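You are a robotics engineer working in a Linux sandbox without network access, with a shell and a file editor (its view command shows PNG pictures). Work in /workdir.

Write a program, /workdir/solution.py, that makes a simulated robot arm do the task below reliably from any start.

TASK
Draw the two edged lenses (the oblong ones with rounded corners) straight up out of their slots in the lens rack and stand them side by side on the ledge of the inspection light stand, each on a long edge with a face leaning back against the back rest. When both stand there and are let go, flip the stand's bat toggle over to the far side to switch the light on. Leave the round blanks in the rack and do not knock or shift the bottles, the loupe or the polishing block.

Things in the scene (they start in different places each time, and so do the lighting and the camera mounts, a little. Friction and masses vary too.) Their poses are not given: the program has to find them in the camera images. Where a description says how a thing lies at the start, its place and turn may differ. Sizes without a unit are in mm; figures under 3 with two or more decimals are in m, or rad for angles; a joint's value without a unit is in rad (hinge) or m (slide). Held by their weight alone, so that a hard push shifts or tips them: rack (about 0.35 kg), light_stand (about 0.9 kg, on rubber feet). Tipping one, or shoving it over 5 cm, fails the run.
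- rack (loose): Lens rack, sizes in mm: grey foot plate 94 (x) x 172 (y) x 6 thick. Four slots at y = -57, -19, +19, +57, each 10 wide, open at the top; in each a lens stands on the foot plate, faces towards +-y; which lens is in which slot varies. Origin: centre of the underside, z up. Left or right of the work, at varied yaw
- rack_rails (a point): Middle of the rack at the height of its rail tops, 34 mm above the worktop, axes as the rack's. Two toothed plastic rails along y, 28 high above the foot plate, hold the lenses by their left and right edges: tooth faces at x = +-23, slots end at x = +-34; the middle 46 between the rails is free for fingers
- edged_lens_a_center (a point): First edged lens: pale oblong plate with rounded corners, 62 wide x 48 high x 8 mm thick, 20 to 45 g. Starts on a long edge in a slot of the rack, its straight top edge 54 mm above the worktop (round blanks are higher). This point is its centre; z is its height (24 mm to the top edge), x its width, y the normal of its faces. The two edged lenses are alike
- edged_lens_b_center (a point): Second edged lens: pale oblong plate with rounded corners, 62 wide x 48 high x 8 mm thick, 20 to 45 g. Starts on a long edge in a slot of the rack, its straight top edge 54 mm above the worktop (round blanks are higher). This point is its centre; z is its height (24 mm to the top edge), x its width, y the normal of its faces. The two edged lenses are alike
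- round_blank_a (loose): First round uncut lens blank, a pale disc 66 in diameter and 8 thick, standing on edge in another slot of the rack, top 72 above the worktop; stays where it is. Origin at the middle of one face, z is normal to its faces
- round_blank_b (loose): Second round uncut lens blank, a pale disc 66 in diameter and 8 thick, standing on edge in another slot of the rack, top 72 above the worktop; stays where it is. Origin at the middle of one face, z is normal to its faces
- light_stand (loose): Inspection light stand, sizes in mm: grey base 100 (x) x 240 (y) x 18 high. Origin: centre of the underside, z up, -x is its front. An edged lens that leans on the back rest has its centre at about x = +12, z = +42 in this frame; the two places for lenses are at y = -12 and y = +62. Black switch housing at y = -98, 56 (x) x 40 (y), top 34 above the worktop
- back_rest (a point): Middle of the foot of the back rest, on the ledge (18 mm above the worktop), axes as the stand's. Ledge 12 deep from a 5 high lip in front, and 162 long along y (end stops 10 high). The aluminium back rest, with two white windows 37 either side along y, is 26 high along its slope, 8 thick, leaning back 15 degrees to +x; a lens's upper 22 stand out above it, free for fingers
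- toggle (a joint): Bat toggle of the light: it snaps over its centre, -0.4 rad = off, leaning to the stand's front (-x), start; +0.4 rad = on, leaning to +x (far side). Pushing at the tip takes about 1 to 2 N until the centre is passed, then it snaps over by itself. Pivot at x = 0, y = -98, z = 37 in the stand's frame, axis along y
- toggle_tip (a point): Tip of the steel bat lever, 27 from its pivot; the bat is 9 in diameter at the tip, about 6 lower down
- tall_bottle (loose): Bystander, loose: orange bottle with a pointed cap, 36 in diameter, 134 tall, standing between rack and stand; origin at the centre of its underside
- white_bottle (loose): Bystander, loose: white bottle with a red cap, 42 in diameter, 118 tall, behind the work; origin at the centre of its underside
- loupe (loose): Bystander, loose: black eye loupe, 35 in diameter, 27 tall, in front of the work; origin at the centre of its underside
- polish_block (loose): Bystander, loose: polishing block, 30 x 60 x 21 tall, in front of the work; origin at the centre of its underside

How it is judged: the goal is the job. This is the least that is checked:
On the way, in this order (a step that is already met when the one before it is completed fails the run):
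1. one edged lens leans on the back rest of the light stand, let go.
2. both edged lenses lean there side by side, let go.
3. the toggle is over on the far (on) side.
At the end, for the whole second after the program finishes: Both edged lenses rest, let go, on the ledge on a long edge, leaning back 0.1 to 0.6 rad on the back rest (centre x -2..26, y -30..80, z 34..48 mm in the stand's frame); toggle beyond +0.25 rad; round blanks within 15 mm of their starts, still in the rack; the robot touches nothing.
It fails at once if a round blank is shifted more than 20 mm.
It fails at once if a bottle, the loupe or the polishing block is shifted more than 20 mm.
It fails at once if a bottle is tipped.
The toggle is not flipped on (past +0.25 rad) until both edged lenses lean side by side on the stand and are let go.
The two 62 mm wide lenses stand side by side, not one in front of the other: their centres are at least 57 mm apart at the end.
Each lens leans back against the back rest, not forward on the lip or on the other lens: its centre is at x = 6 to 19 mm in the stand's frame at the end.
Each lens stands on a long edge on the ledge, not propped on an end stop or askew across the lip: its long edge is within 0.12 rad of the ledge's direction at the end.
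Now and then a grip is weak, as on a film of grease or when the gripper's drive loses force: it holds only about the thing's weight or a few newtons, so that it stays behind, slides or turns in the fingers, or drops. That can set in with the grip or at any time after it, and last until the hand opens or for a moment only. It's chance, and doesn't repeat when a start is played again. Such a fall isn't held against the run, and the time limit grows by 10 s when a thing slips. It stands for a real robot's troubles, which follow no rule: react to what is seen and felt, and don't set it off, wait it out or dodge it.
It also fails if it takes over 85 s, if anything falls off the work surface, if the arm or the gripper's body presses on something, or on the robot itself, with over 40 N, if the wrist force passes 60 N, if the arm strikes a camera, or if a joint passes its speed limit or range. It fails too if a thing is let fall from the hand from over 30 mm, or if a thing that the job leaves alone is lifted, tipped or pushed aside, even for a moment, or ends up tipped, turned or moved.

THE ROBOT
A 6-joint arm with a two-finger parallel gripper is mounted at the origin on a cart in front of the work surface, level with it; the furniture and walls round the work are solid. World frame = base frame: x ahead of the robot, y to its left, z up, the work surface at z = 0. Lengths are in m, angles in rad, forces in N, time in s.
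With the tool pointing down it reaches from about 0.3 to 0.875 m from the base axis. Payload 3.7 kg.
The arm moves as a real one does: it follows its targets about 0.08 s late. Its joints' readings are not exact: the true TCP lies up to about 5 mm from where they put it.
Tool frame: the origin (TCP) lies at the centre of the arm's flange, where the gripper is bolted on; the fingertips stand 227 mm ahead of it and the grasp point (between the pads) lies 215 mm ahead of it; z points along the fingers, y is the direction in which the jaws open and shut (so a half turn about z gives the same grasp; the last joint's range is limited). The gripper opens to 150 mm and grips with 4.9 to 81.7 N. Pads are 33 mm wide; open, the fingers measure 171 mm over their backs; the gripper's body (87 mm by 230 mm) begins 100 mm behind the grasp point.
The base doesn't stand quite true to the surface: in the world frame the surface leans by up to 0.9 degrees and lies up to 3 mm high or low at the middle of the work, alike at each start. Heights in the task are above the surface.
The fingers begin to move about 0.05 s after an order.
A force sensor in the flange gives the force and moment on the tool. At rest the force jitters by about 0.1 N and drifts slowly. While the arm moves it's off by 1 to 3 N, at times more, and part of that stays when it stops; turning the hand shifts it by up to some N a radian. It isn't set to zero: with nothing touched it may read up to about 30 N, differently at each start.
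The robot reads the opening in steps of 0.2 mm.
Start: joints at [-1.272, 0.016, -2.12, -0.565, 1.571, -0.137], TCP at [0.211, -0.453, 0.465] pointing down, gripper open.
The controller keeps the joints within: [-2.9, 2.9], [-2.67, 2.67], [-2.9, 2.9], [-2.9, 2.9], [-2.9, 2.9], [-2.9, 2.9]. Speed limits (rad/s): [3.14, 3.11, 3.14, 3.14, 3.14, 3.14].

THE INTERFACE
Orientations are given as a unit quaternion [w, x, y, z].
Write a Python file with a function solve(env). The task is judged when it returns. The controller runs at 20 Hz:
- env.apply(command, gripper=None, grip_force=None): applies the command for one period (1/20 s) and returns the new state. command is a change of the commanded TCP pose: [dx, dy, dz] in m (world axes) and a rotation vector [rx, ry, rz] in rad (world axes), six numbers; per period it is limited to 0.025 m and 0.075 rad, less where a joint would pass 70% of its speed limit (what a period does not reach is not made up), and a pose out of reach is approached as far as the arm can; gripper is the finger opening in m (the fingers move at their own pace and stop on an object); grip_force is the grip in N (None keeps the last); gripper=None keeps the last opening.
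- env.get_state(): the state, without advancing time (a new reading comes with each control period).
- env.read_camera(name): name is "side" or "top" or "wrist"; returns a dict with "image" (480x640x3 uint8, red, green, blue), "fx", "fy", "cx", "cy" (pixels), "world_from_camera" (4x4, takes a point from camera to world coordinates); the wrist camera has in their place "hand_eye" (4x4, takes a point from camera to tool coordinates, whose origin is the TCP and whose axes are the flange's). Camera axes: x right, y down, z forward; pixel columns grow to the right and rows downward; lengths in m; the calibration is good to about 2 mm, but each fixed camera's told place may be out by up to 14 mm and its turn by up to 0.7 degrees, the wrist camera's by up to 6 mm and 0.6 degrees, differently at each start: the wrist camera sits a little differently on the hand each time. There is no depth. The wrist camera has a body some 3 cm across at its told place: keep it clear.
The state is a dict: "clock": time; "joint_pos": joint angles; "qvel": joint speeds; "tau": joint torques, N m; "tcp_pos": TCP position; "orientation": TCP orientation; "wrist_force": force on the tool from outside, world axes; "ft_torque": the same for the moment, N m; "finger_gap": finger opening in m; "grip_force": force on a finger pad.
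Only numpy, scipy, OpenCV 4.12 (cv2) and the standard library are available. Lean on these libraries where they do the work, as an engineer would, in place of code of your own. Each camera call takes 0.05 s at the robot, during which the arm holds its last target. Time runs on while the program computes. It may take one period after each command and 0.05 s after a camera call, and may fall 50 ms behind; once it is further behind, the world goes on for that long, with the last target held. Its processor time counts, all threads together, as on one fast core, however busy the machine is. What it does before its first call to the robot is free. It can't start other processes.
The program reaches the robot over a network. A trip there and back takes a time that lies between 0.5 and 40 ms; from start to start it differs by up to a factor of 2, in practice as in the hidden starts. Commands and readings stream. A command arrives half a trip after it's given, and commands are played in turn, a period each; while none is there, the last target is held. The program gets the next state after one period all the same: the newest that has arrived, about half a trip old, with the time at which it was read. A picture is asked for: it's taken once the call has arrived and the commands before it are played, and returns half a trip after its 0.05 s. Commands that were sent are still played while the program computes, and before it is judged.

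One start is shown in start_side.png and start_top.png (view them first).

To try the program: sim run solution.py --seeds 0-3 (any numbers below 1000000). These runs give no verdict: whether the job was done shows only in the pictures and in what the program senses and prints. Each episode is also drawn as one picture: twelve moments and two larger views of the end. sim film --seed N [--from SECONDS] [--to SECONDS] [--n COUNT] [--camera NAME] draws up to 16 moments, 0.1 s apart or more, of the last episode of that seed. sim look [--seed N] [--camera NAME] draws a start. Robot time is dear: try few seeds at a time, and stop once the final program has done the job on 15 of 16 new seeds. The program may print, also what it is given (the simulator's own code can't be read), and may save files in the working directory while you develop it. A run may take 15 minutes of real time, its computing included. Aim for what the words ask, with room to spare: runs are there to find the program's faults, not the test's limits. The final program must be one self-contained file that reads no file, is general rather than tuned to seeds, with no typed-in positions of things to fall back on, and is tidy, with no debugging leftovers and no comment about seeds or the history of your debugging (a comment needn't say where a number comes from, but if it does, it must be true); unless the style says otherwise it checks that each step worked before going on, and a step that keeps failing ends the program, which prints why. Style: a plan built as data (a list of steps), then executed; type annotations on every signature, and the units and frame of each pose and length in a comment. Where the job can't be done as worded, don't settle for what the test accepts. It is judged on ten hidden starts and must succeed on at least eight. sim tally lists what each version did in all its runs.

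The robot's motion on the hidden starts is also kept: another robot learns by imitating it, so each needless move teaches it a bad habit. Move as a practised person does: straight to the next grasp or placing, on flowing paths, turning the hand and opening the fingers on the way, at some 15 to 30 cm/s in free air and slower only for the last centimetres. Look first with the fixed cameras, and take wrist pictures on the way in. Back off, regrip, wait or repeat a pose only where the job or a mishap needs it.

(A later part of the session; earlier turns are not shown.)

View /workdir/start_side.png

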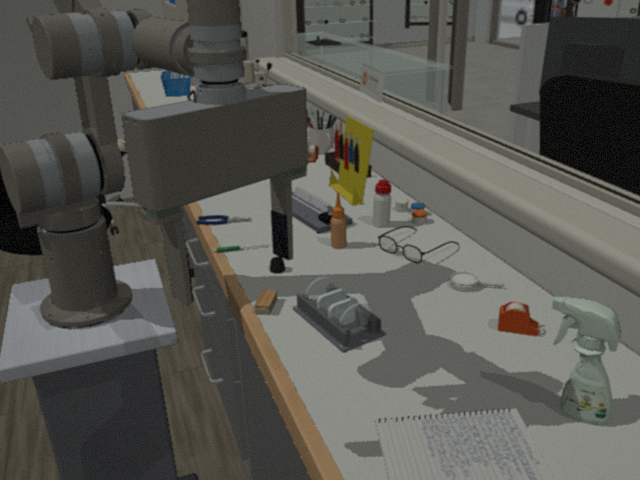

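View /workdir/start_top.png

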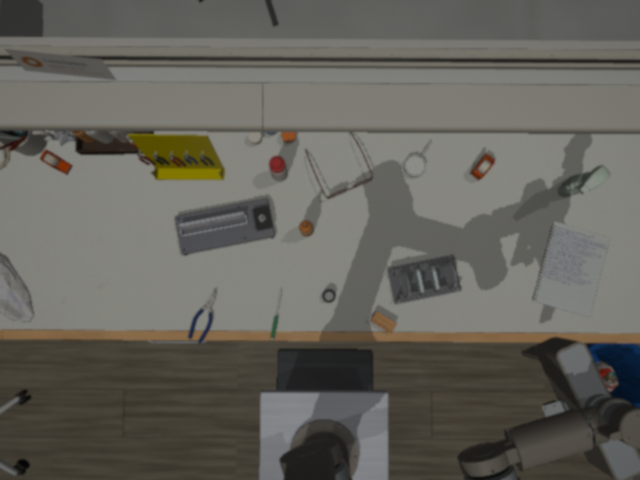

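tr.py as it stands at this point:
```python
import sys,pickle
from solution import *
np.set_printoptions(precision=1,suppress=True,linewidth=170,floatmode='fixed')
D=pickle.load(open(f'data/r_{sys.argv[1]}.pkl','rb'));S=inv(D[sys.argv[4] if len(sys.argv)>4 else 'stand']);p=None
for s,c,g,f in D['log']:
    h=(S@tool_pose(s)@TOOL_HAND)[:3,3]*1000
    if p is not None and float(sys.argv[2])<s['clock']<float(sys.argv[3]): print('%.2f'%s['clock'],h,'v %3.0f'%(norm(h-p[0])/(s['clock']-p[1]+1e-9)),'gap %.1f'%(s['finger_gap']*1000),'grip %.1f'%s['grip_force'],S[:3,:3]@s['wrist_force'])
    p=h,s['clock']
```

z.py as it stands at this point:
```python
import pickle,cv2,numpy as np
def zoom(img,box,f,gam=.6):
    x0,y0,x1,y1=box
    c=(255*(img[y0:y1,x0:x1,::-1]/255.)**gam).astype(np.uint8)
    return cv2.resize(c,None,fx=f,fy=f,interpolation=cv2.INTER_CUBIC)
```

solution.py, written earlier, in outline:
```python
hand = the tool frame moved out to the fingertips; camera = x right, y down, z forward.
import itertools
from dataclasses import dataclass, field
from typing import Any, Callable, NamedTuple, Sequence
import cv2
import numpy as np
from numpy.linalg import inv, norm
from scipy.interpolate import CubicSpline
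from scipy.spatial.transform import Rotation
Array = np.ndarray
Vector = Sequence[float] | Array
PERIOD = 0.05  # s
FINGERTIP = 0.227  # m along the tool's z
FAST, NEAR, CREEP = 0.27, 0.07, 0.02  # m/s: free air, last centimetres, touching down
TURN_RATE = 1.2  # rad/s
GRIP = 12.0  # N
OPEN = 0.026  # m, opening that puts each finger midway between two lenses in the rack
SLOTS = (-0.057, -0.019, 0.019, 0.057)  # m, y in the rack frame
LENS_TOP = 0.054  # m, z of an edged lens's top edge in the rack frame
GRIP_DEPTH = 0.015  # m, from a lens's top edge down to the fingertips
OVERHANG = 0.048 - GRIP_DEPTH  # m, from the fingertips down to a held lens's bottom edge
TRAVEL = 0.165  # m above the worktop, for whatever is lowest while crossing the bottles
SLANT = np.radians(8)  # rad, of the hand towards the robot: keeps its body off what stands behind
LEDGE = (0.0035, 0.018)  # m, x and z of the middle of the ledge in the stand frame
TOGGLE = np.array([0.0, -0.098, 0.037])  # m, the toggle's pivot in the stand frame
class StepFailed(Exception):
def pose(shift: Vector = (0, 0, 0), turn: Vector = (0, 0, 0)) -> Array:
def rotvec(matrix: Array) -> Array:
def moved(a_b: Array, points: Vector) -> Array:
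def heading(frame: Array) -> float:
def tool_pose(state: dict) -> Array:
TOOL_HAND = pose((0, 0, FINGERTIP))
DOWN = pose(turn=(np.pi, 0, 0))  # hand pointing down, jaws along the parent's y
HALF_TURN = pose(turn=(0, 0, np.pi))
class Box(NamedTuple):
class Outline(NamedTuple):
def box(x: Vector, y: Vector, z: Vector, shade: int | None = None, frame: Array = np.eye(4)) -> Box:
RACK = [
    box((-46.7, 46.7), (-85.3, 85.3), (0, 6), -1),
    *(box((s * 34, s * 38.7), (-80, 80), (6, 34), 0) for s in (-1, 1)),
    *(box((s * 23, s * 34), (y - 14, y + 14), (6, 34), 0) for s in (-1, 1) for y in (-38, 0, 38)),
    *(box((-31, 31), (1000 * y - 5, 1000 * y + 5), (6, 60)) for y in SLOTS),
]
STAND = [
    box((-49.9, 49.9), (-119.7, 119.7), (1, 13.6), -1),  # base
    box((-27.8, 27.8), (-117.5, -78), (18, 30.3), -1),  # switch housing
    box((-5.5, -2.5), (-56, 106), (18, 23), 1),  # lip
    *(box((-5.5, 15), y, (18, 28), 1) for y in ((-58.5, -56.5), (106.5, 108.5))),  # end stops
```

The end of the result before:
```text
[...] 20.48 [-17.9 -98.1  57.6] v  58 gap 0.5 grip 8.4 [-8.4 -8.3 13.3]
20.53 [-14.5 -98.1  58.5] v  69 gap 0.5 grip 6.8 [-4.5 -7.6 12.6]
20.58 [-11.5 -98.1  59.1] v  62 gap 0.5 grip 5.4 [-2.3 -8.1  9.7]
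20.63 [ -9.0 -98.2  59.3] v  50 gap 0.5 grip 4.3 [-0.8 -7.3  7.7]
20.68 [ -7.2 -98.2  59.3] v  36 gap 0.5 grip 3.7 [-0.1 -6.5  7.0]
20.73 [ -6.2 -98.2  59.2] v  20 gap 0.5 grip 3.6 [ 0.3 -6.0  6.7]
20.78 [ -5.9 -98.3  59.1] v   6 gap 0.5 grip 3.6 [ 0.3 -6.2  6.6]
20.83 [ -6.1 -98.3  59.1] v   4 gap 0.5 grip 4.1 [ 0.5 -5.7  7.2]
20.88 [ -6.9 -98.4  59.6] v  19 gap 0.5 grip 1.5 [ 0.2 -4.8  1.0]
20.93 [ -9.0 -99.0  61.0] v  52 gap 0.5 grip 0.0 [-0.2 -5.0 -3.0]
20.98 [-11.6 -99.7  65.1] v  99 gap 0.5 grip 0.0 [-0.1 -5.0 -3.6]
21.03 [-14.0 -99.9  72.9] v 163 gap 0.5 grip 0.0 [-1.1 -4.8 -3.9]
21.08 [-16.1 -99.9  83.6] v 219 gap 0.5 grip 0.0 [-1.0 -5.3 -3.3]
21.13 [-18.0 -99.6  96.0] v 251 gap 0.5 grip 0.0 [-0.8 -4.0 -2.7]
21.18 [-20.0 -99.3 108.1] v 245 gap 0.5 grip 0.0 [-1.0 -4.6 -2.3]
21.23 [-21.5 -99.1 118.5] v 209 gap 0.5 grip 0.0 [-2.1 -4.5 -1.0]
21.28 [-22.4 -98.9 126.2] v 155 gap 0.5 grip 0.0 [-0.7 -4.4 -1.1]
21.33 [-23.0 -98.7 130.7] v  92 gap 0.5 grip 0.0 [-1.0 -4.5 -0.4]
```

```bash
cd /workdir; python3 tr.py 9156_8738 17.5 18.5; echo; python3 tr.py 2249_42463 19.0 20; echo;  python3 tr.py 2249_42463 7.9 9.2; cat > t12.py <<'E'
import pickle
from solution import *
from z import zoom
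out=[]
for name in ('9156_8738','9181_52251','2249_42463'):
    D=pickle.load(open(f'data/r_{name}.pkl','rb'))
    for e in D['ev'][3:]:
        p=Picture(D['shots'][e['k']][3],e['wc']);T=inv(e['wc'])@D['stand']
        c=p.project(moved(T,TOGGLE)).astype(int)
        if not(40<c[0]<600 and 40<c[1]<330): continue
        im=zoom(p.colour,(c[0]-40,c[1]-40,c[0]+40,c[1]+40),6)
        for a in (-.4,.4):
            for r in (0,.0225,.027):
                u=(p.project(moved(T,TOGGLE+r*np.array([np.sin(a),0,np.cos(a)])))-c+40.5)*6;cv2.circle(im,u.astype(int),2,(0,0,255),-1)
        out.append(im)
while len(out)%4: out.append(out[0]*0)
cv2.imwrite('m.png',np.vstack([np.hstack(out[i:i+4]) for i in range(0,len(out),4)]))
E
python3 t12.py
```

View /workdir/m.png

```text
17.55 [-28.8 -98.9  56.3] v  69 gap 0.5 grip 0.0 [ 3.7  3.5 -8.0]
17.60 [-25.9 -99.2  57.0] v  61 gap 0.5 grip 0.0 [ 3.4  3.6 -8.3]
17.65 [-23.3 -99.2  57.1] v  51 gap 0.5 grip 1.8 [ 0.1  3.1 -6.8]
17.70 [-21.2 -99.5  57.2] v  43 gap 0.5 grip 4.9 [-4.5  6.9  3.3]
17.75 [-18.6 -99.6  57.4] v  51 gap 0.5 grip 0.7 [ 1.6  4.0 -6.1]
17.80 [-16.1 -99.3  57.1] v  52 gap 0.5 grip 0.4 [ 2.9  3.6 -5.9]
17.85 [-13.6 -98.9  56.6] v  50 gap 0.5 grip 0.1 [ 3.7  4.0 -7.4]
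17.90 [-11.5 -98.6  56.2] v  45 gap 0.5 grip 0.0 [ 4.3  3.8 -7.7]
17.95 [ -9.8 -98.5  56.0] v  34 gap 0.5 grip 0.0 [ 4.4  3.7 -6.7]
18.00 [ -8.9 -98.4  55.8] v  19 gap 0.5 grip 0.0 [ 4.4  3.4 -6.6]
18.05 [ -8.7 -98.3  55.7] v   5 gap 0.5 grip 0.0 [ 4.5  3.1 -6.4]
18.10 [ -8.9 -98.0  55.5] v   9 gap 0.5 grip 0.0 [ 4.2  2.9 -7.1]
18.15 [ -9.4 -97.5  56.2] v  20 gap 0.5 grip 0.0 [ 4.4  3.2 -8.1]
18.20 [-10.3 -97.1  59.1] v  60 gap 0.5 grip 0.0 [ 3.6  2.6 -9.4]
18.25 [-11.7 -96.9  64.8] v 119 gap 0.5 grip 0.0 [ 3.5  2.8 -9.2]
18.30 [-13.7 -96.7  73.3] v 175 gap 0.5 grip 0.0 [ 5.3  2.5 -7.9]
18.35 [-16.1 -96.6  84.0] v 219 gap 0.5 grip 0.0 [ 4.2  3.4 -7.8]
18.40 [-18.4 -96.9  96.1] v 247 gap 0.5 grip 0.0 [ 4.2  3.5 -7.5]
18.45 [-20.2 -97.5 108.3] v 247 gap 0.5 grip 0.0 [ 3.5  3.6 -6.5]

19.03 [-36.6 -98.2  54.3] v  57 gap 0.5 grip 0.0 [-6.4  0.9 -4.1]
19.08 [-34.9 -98.1  54.0] v  35 gap 0.5 grip 0.0 [-6.6  1.1 -3.6]
19.13 [-31.8 -98.1  55.2] v  67 gap 0.5 grip 0.0 [-6.0  1.4 -3.3]
19.18 [-28.5 -98.1  56.3] v  70 gap 0.5 grip 0.0 [-6.2  1.2 -2.6]
19.23 [-25.4 -98.1  57.1] v  63 gap 0.5 grip 0.0 [-6.0  1.0 -3.4]
19.28 [-22.8 -98.0  57.3] v  53 gap 0.5 grip 0.0 [-5.6  1.4 -3.0]
19.33 [-20.4 -98.0  57.2] v  47 gap 0.5 grip 6.0 [-12.2   1.7   6.6]
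19.38 [-17.3 -98.0  58.0] v  64 gap 0.5 grip 7.5 [-12.3   1.8  10.4]
19.43 [-14.1 -98.1  58.9] v  68 gap 0.5 grip 5.7 [-9.0  2.3  8.1]
19.48 [-11.2 -98.1  59.4] v  58 gap 0.5 grip 4.6 [-7.0  1.2  6.9]
19.53 [ -8.8 -98.1  59.5] v  48 gap 0.5 grip 3.9 [-5.2  1.6  4.6]
19.58 [ -7.1 -98.0  59.4] v  34 gap 0.5 grip 3.4 [-4.8  1.1  3.7]
19.63 [ -6.2 -98.0  59.3] v  19 gap 0.5 grip 3.2 [-4.4  1.8  3.7]
19.68 [ -5.9 -98.0  59.2] v   5 gap 0.5 grip 3.2 [-4.1  1.5  3.5]
19.73 [ -6.1 -98.0  59.2] v   4 gap 0.5 grip 3.5 [-4.2  1.3  4.0]
19.78 [ -6.9 -97.9  59.6] v  18 gap 0.5 grip 1.3 [-3.6  0.8 -0.1]
19.83 [ -9.1 -97.5  61.0] v  53 gap 0.5 grip 0.0 [-5.1  1.5 -4.7]
19.88 [-11.9 -97.0  65.1] v 100 gap 0.5 grip 0.0 [-6.0  1.1 -5.6]
19.93 [-14.4 -96.6  72.9] v 163 gap 0.5 grip 0.0 [-5.6  1.1 -5.9]
19.98 [-16.5 -96.5  83.7] v 219 gap 0.5 grip 0.0 [-5.9  2.1 -4.2]

7.92 [ 3.6 62.2 55.2] v  20 gap 8.0 grip 12.0 [-6.0  1.5 -3.9]
7.97 [ 3.8 62.2 54.6] v  13 gap 8.0 grip 12.0 [-5.5  1.3 -3.4]
8.02 [ 4.1 62.2 54.0] v  13 gap 8.0 grip 12.0 [-5.7  1.2 -3.7]
8.07 [ 4.2 62.2 53.2] v  15 gap 8.0 grip 12.0 [-5.6  1.1 -3.2]
8.12 [ 4.2 62.2 52.3] v  19 gap 8.0 grip 12.0 [-6.5  0.7 -1.9]
8.17 [ 4.9 62.4 52.2] v  15 gap 8.0 grip 12.0 [-8.0  1.4  6.6]
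8.22 [ 5.4 62.4 52.2] v  10 gap 8.0 grip 12.0 [-8.7  1.5  9.1]
8.27 [ 5.3 62.4 51.7] v  10 gap 9.2 grip 0.0 [-6.7  1.0 -4.2]
8.32 [ 4.8 62.4 50.8] v  20 gap 14.9 grip 0.0 [-6.7  1.3 -3.9]
8.37 [ 4.4 62.4 50.2] v  15 gap 18.2 grip 0.0 [-6.5  1.4 -3.6]
8.42 [ 4.2 62.3 49.8] v   8 gap 19.3 grip 0.0 [-6.2  1.8 -3.4]
8.47 [ 4.2 61.9 49.6] v  10 gap 19.8 grip 0.0 [-6.0  1.2 -3.7]
8.52 [ 5.2 61.3 50.0] v  24 gap 20.0 grip 0.0 [-6.2  1.3 -2.8]
8.57 [ 6.9 61.0 50.7] v  39 gap 20.0 grip 0.0 [-5.7  1.5 -3.5]
8.62 [ 9.0 60.8 51.4] v  44 gap 20.0 grip 0.0 [-5.7  1.7 -2.9]
8.67 [11.2 60.9 51.9] v  45 gap 20.0 grip 0.0 [-5.4  1.3 -3.4]
8.72 [13.3 61.2 52.2] v  43 gap 20.0 grip 0.0 [-5.5  2.1 -2.6]
8.77 [15.1 61.7 52.3] v  38 gap 20.0 grip 0.0 [-5.8  1.9 -3.0]
8.82 [16.5 62.3 52.2] v  30 gap 20.0 grip 0.0 [-6.2  1.9 -3.4]
8.87 [17.3 62.8 51.9] v  20 gap 20.0 grip 0.0 [-5.6  1.7 -4.1]
8.92 [17.8 63.1 51.7] v  12 gap 20.0 grip 0.0 [-5.6  1.7 -3.8]
8.97 [18.2 63.0 52.0] v  11 gap 20.0 grip 0.0 [-5.8  1.6 -4.0]
9.02 [18.4 62.7 52.6] v  14 gap 20.0 grip 0.0 [-5.5  1.7 -4.5]
9.07 [18.1 62.5 54.5] v  38 gap 20.0 grip 0.0 [-6.1  1.6 -4.7]
9.12 [17.4 62.5 58.9] v  89 gap 20.0 grip 0.0 [-6.6  1.0 -5.2]
9.17 [17.3 62.5 66.7] v 158 gap 20.0 grip 0.0 [-5.3  2.5 -4.8]
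```

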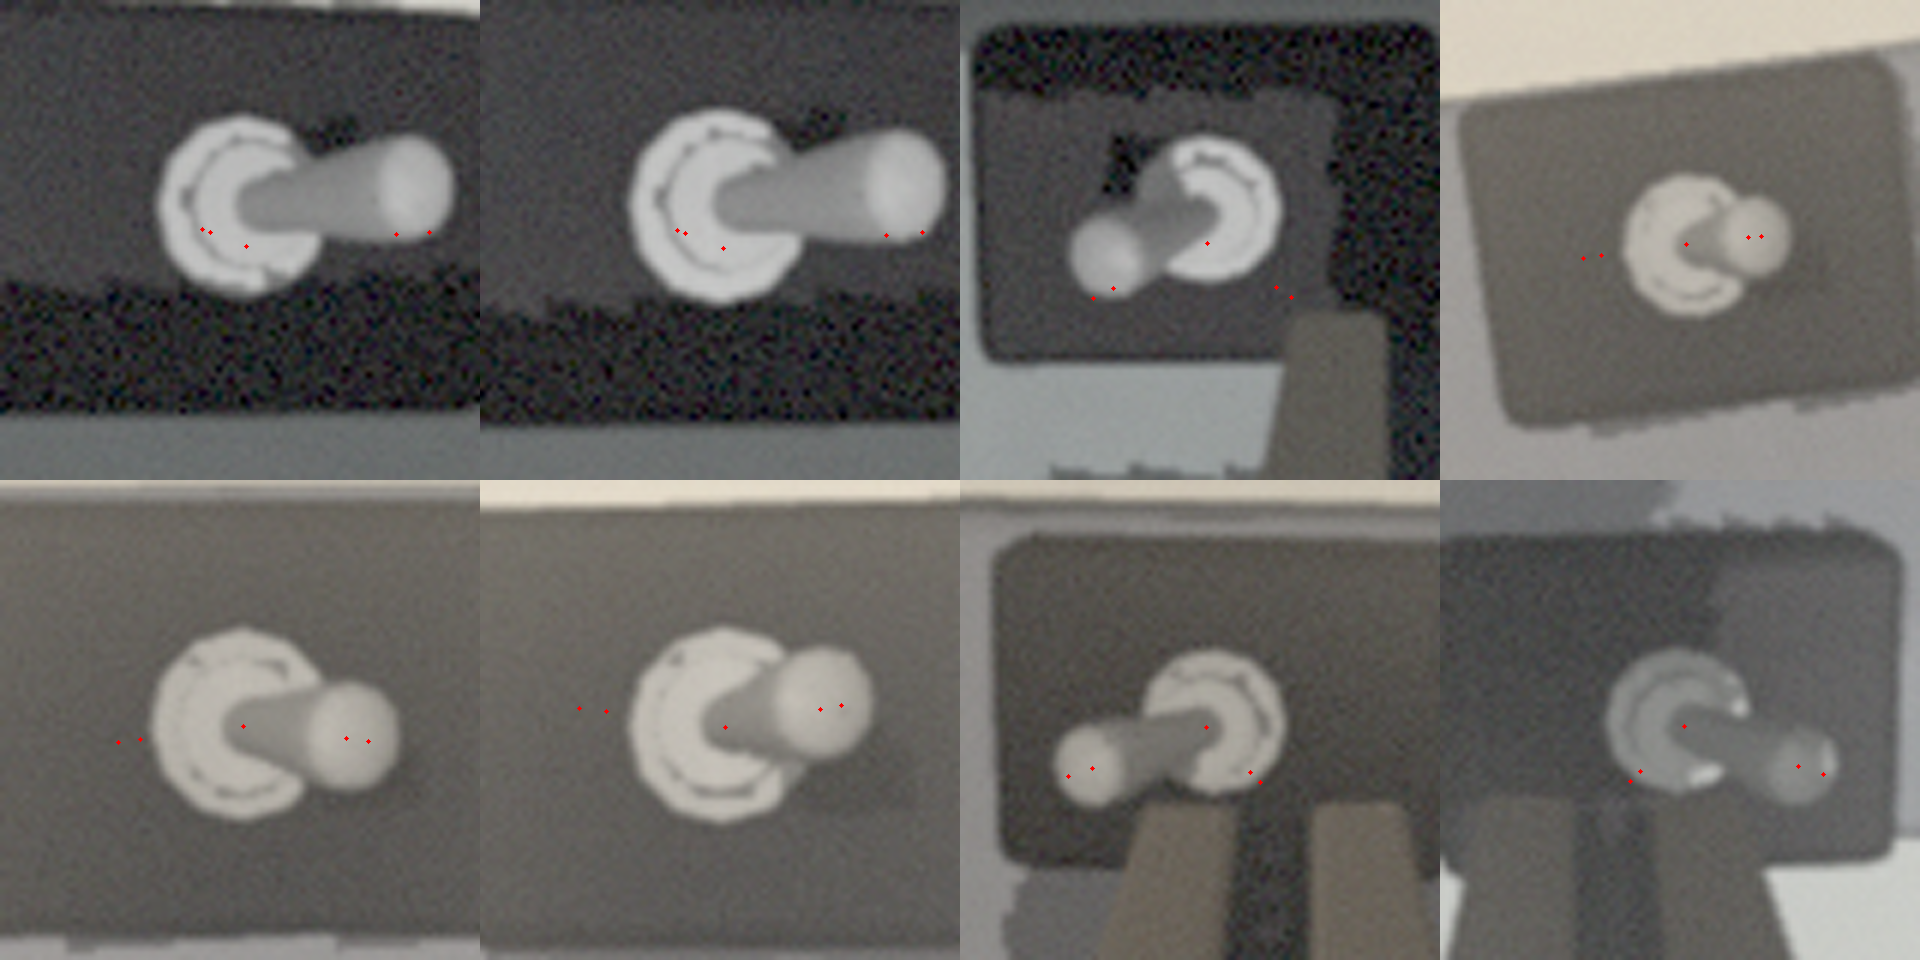

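```bash
cd /workdir; cat > t13.py <<'E'
import pickle,sys
from solution import *
from z import zoom
np.set_printoptions(precision=1,suppress=True)
D=pickle.load(open(f'data/r_9156_8738.pkl','rb'));out=[]
for j in (3,4,7):
    e=D['ev'][j];p=Picture(D['shots'][e['k']][3],e['wc'],e['cover']);T=inv(e['wc'])@D['ev'][j+1]['stand']
    o=p.outline(T,STAND);im=zoom(p.colour,(200,0,460,400),2)
    for u in p.project(moved(T,o.points)): cv2.circle(im,((u-(200,0)+.5)*2).astype(int),1,(0,0,255),-1)
    out.append(im)
cv2.imwrite('m.png',np.hstack(out))
E
python3 t13.py
```

View /workdir/m.png

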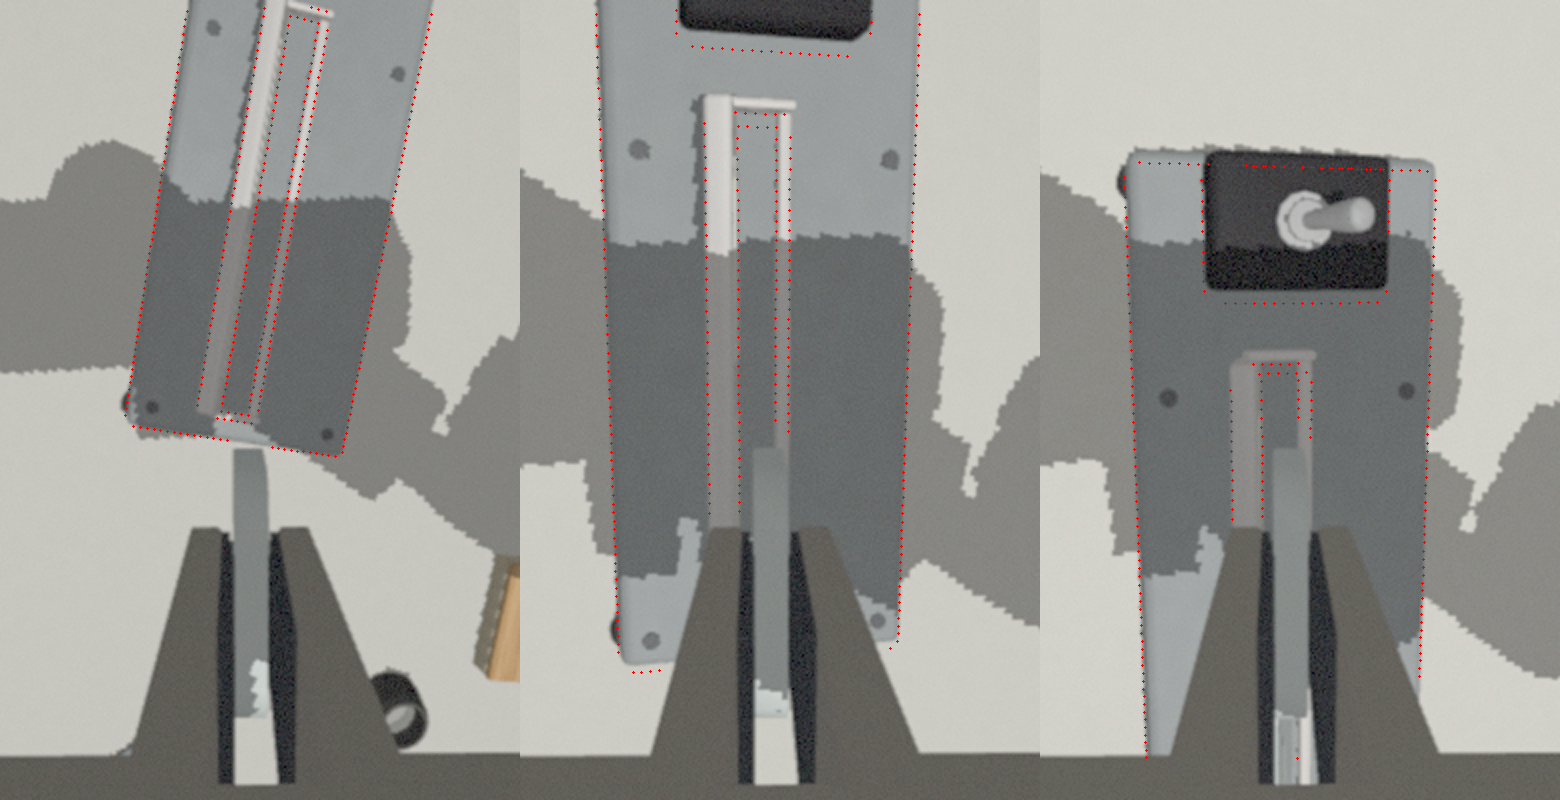

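```bash
cd /workdir; cat > t14.py <<'E'
import pickle,sys,glob
from solution import *
np.set_printoptions(precision=1,suppress=True,linewidth=150)
for f in sorted(glob.glob('data/r_*.pkl')):
    D=pickle.load(open(f,'rb'));he=D['ev'][-1]['he']
    for name,shape,idx in (('rack',RACK,(1,2,6)),('stand',STAND,(3,4,5,7,8,9))):
        R=[]
        for j in idx:
            e=D['ev'][j];n,i,b,c=D['shots'][e['k']];p=Picture(c,e['wc'],e['cover']);T=inv(e['wc'])@D[name]
            T=p.slide(T,p.outline(T,shape),25);T,ag=fit_pose([(p,p.outline(T,shape))],T,(.005,.005,.003,.003,.003,.03),(6,4,2.5,2))
            S=[l[0] for l in D['log'][max(0,i-4):i]]+[b]+[l[0] for l in D['log'][i:i+2]]
            now=tool_pose(b);O=[inv(now)@tool_pose(s) for s in S];cs=CubicSpline([s['clock'] for s in S],[[*o[:3,3],*rotvec(o)] for o in O])
            def W(dt):
                v=cs(b['clock']-dt);return moved(inv(D[name])@now@pose(v[:3],v[3:])@he@T,[0,.02,.02])*1000-[0,20,20]
            print(f[7:11],name,j,'b-a %.3f'%(b['clock']-D['log'][i-1][0]['clock']),W(.058),'per10ms',W(.053)-W(.063),'ag %.2f'%ag)
E
python3 t14.py
```

```text
2249 rack 1 b-a 0.083 [ 1.5  2.1 -3.6] per10ms [ 2.6  1.6 -0.3] ag 0.66
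2249 rack 2 b-a 0.075 [ 0.3  0.7 -2.1] per10ms [-0.4  0.2 -1.6] ag 0.89
2249 rack 6 b-a 0.075 [-0.1 -0.2 -0.5] per10ms [-0.2  0.2 -1.9] ag 0.84
2249 stand 3 b-a 0.075 [-0.9  0.1 -0.2] per10ms [ 1.5  2.7 -0. ] ag 0.77
2249 stand 4 b-a 0.075 [0.2 0.  0.5] per10ms [-0.2 -0.1 -1.6] ag 0.91
2249 stand 5 b-a 0.075 [ 0.1 -0.4 -1.6] per10ms [0.3 0.  2.1] ag 0.80
2249 stand 7 b-a 0.083 [-0. -0. -0.] per10ms [-0.1  0.  -1.6] ag 0.78
2249 stand 8 b-a 0.083 [ 0.4 -0.5  1.1] per10ms [ 0.3 -0.   2.1] ag 0.73
2249 stand 9 b-a 0.083 [-0.2  0.1  0.4] per10ms [-0.2 -0.   0.3] ag 0.79
9156 rack 1 b-a 0.083 [-1.  -0.1  0.7] per10ms [-0.8  2.7 -0.4] ag 0.91
9156 rack 2 b-a 0.083 [-0.2 -0.2 -0.5] per10ms [-0.4 -0.3 -1.8] ag 0.88
9156 rack 6 b-a 0.083 [ 0.  -0.   0.1] per10ms [-0.2 -0.2 -1.8] ag 0.88
9156 stand 3 b-a 0.075 [-0.  -0.8 -1.1] per10ms [-0.9 -2.7  0.1] ag 0.89
9156 stand 4 b-a 0.083 [-0.4 -4.3 -1.1] per10ms [-0.4  0.2 -1.6] ag 0.90
9156 stand 5 b-a 0.083 [-0.2 -4.3 -0.4] per10ms [ 0.4 -0.1  1.2] ag 0.79
9156 stand 7 b-a 0.075 [ 0.  -4.1  0.1] per10ms [-0.4  0.1 -1.6] ag 0.97
9156 stand 8 b-a 0.083 [-0.3 -4.1 -0.8] per10ms [ 0.4 -0.1  1.2] ag 0.81
9156 stand 9 b-a 0.083 [ 0.8 -3.3  0. ] per10ms [-0.1  0.   0.3] ag 0.82
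9181 rack 1 b-a 0.083 [ 0.9  0.5 -0.7] per10ms [ 2.8  0.5 -0.4] ag 0.85
9181 rack 2 b-a 0.083 [-0.1 -0.1 -1.7] per10ms [-0.1 -0.  -1.6] ag 0.85
9181 rack 6 b-a 0.075 [-0.  -0.   0.1] per10ms [-0.1  0.3 -1.8] ag 0.80
9181 stand 3 b-a 0.083 [-0.4  0.8  1. ] per10ms [0.7 2.7 0. ] ag 0.77
9181 stand 4 b-a 0.083 [ 0.3 -0.5  0.2] per10ms [-0.2 -0.1 -1.5] ag 0.86
9181 stand 5 b-a 0.075 [ 0.4 -0.8 -1.3] per10ms [0.3 0.2 2.1] ag 0.79
9181 stand 7 b-a 0.083 [-0. -0.  0.] per10ms [-0.1 -0.1 -1.6] ag 0.87
9181 stand 8 b-a 0.083 [ 0.3 -0.4  0.1] per10ms [0.3 0.1 2.1] ag 0.78
9181 stand 9 b-a 0.083 [-0.3  0.3 -0.6] per10ms [-0.1 -0.   0.3] ag 0.92
```

```bash
cd /workdir; cat > lens.py <<'E'
from solution import *
def lens_ring(r=.012):
    # rounded rectangle sampled evenly
    a=np.linspace(0,2*np.pi,20,endpoint=False)+np.pi/20
    n=np.c_[np.cos(a),np.sin(a)];p=np.sign(n)*(.031-r,.024-r)+r*n
    P=[p];N=[n]
    for s in (-1,1):
        t=np.arange(-.031+r,.0311-r,.0038);P.append(np.c_[t,0*t+s*.024]);N.append(np.tile((0,s),(len(t),1)))
        t=np.arange(-.024+r,.0241-r,.004);P.append(np.c_[0*t+s*.031,t]);N.append(np.tile((s,0),(len(t),1)))
    P=np.vstack(P);N=np.vstack(N)
    return np.vstack([np.insert(P,1,y,axis=1) for y in (-.004,.004)]),np.tile(np.insert(N,1,0,axis=1),(2,1))
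def mask(p):
    m=np.ones(p.grey.shape,np.float32);c=np.array(list(itertools.product((-1,1),repeat=3)))
    for b in p.cover: cv2.fillConvexPoly(m,cv2.convexHull(p.project(moved(b,c)).astype(np.int32)),0)
    return m
def lens_match(p,W,r=.012,blur=1):
    P,N=lens_ring(r);T=inv(p.world_camera)@W
    lg=np.log(cv2.GaussianBlur(p.grey,(0,0),blur)+10);G=np.dstack([cv2.Sobel(lg,-1,1,0)/8,cv2.Sobel(lg,-1,0,1)/8,mask(p)])
    R=T[:,:3,:3].transpose(0,2,1);X=P@R+T[:,None,:3,3]
    u=p.project(X);t=p.project(X+np.cross(N,(0,1e-3,0))@R)-u;t/=norm(t,axis=2,keepdims=True)
    g=cv2.remap(G,u.astype('f'),None,1)
    vis=(((N@R)*X).sum(2)<0)|((((P*(0,1,0))@R)*X).sum(2)<0);vis=vis*g[...,2]
    s=np.tanh(abs(g[...,0]*t[...,1]-g[...,1]*t[...,0])/.02)-np.tanh(abs((g[...,:2]*t).sum(2))/.02)
    return (s*vis).sum(1)/(vis.sum(1)+10),u,vis
if __name__=='__main__':
    import pickle,glob,time
    from z import zoom
    out=[]
    for f in sorted(glob.glob('data/r_*.pkl')):
        D=pickle.load(open(f,'rb'))
        for j,pl in ((5,.062),(8,-.012)):
            e=D['ev'][j];p=Picture(D['shots'][e['k']][3],e['wc'],e['cover']);T=inv(e['wc'])@e['stand']
            T=p.slide(T,p.outline(T,STAND),15);T,ag=fit_pose([(p,p.outline(T,STAND))],T,(.005,.005,.003,.003,.003,.03),(6,4,2.5,2));S=e['wc']@T
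            H=np.array(list(itertools.product(range(0,27,2),(5.5,7.5,9.5),range(-8,9,2))))
            W=np.array([S@pose((x/1e3,pl+y/1e3,.018),(0,np.radians(l),0))@pose((-.004,0,.024),(0,0,np.pi/2)) for l,x,y in H])
            for r in (.009,.012,.015):
                t=time.time();s,u,vis=lens_match(p,W,r);k=s.argmax();print(f[7:11],r,H[k],'%.2f upright %.2f  t %.3f'%(s[k],s[H[:,0]<8].max(),time.time()-t))
            s,u,vis=lens_match(p,W);k=s.argmax();im=zoom(p.colour,(270,180,370,380),4)
            for a in u[k][vis[k]>0]: cv2.circle(im,((a-(270,180)+.5)*4).astype(int),1,(0,0,255),-1)
            out.append(im)
    cv2.imwrite('m.png',np.hstack(out))
E
python3 lens.py
```

View /workdir/m.png

```text
2249 0.009 [16.   9.5  0. ] 0.45 upright 0.32  t 0.010
2249 0.012 [16.   9.5  0. ] 0.51 upright 0.33  t 0.008
2249 0.015 [16.   9.5  0. ] 0.49 upright 0.33  t 0.008
2249 0.009 [20.   7.5  0. ] 0.47 upright 0.32  t 0.008
2249 0.012 [20.   7.5  0. ] 0.54 upright 0.33  t 0.007
2249 0.015 [22.   5.5  0. ] 0.51 upright 0.32  t 0.008
9156 0.009 [14.   7.5 -8. ] 0.37 upright 0.27  t 0.008
9156 0.012 [14.   7.5 -8. ] 0.36 upright 0.30  t 0.007
9156 0.015 [12.   5.5 -8. ] 0.37 upright 0.33  t 0.007
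9156 0.009 [12.   5.5  8. ] 0.40 upright 0.34  t 0.008
9156 0.012 [12.   5.5 -8. ] 0.41 upright 0.33  t 0.007
9156 0.015 [20.   7.5  4. ] 0.45 upright 0.37  t 0.006
9181 0.009 [22.   5.5  0. ] 0.42 upright 0.26  t 0.007
9181 0.012 [22.   5.5  0. ] 0.48 upright 0.25  t 0.007
9181 0.015 [18.   9.5  0. ] 0.44 upright 0.27  t 0.006
9181 0.009 [22.   5.5  0. ] 0.43 upright 0.30  t 0.007
9181 0.012 [18.   9.5  0. ] 0.47 upright 0.30  t 0.007
9181 0.015 [18.   9.5  0. ] 0.47 upright 0.29  t 0.007
```

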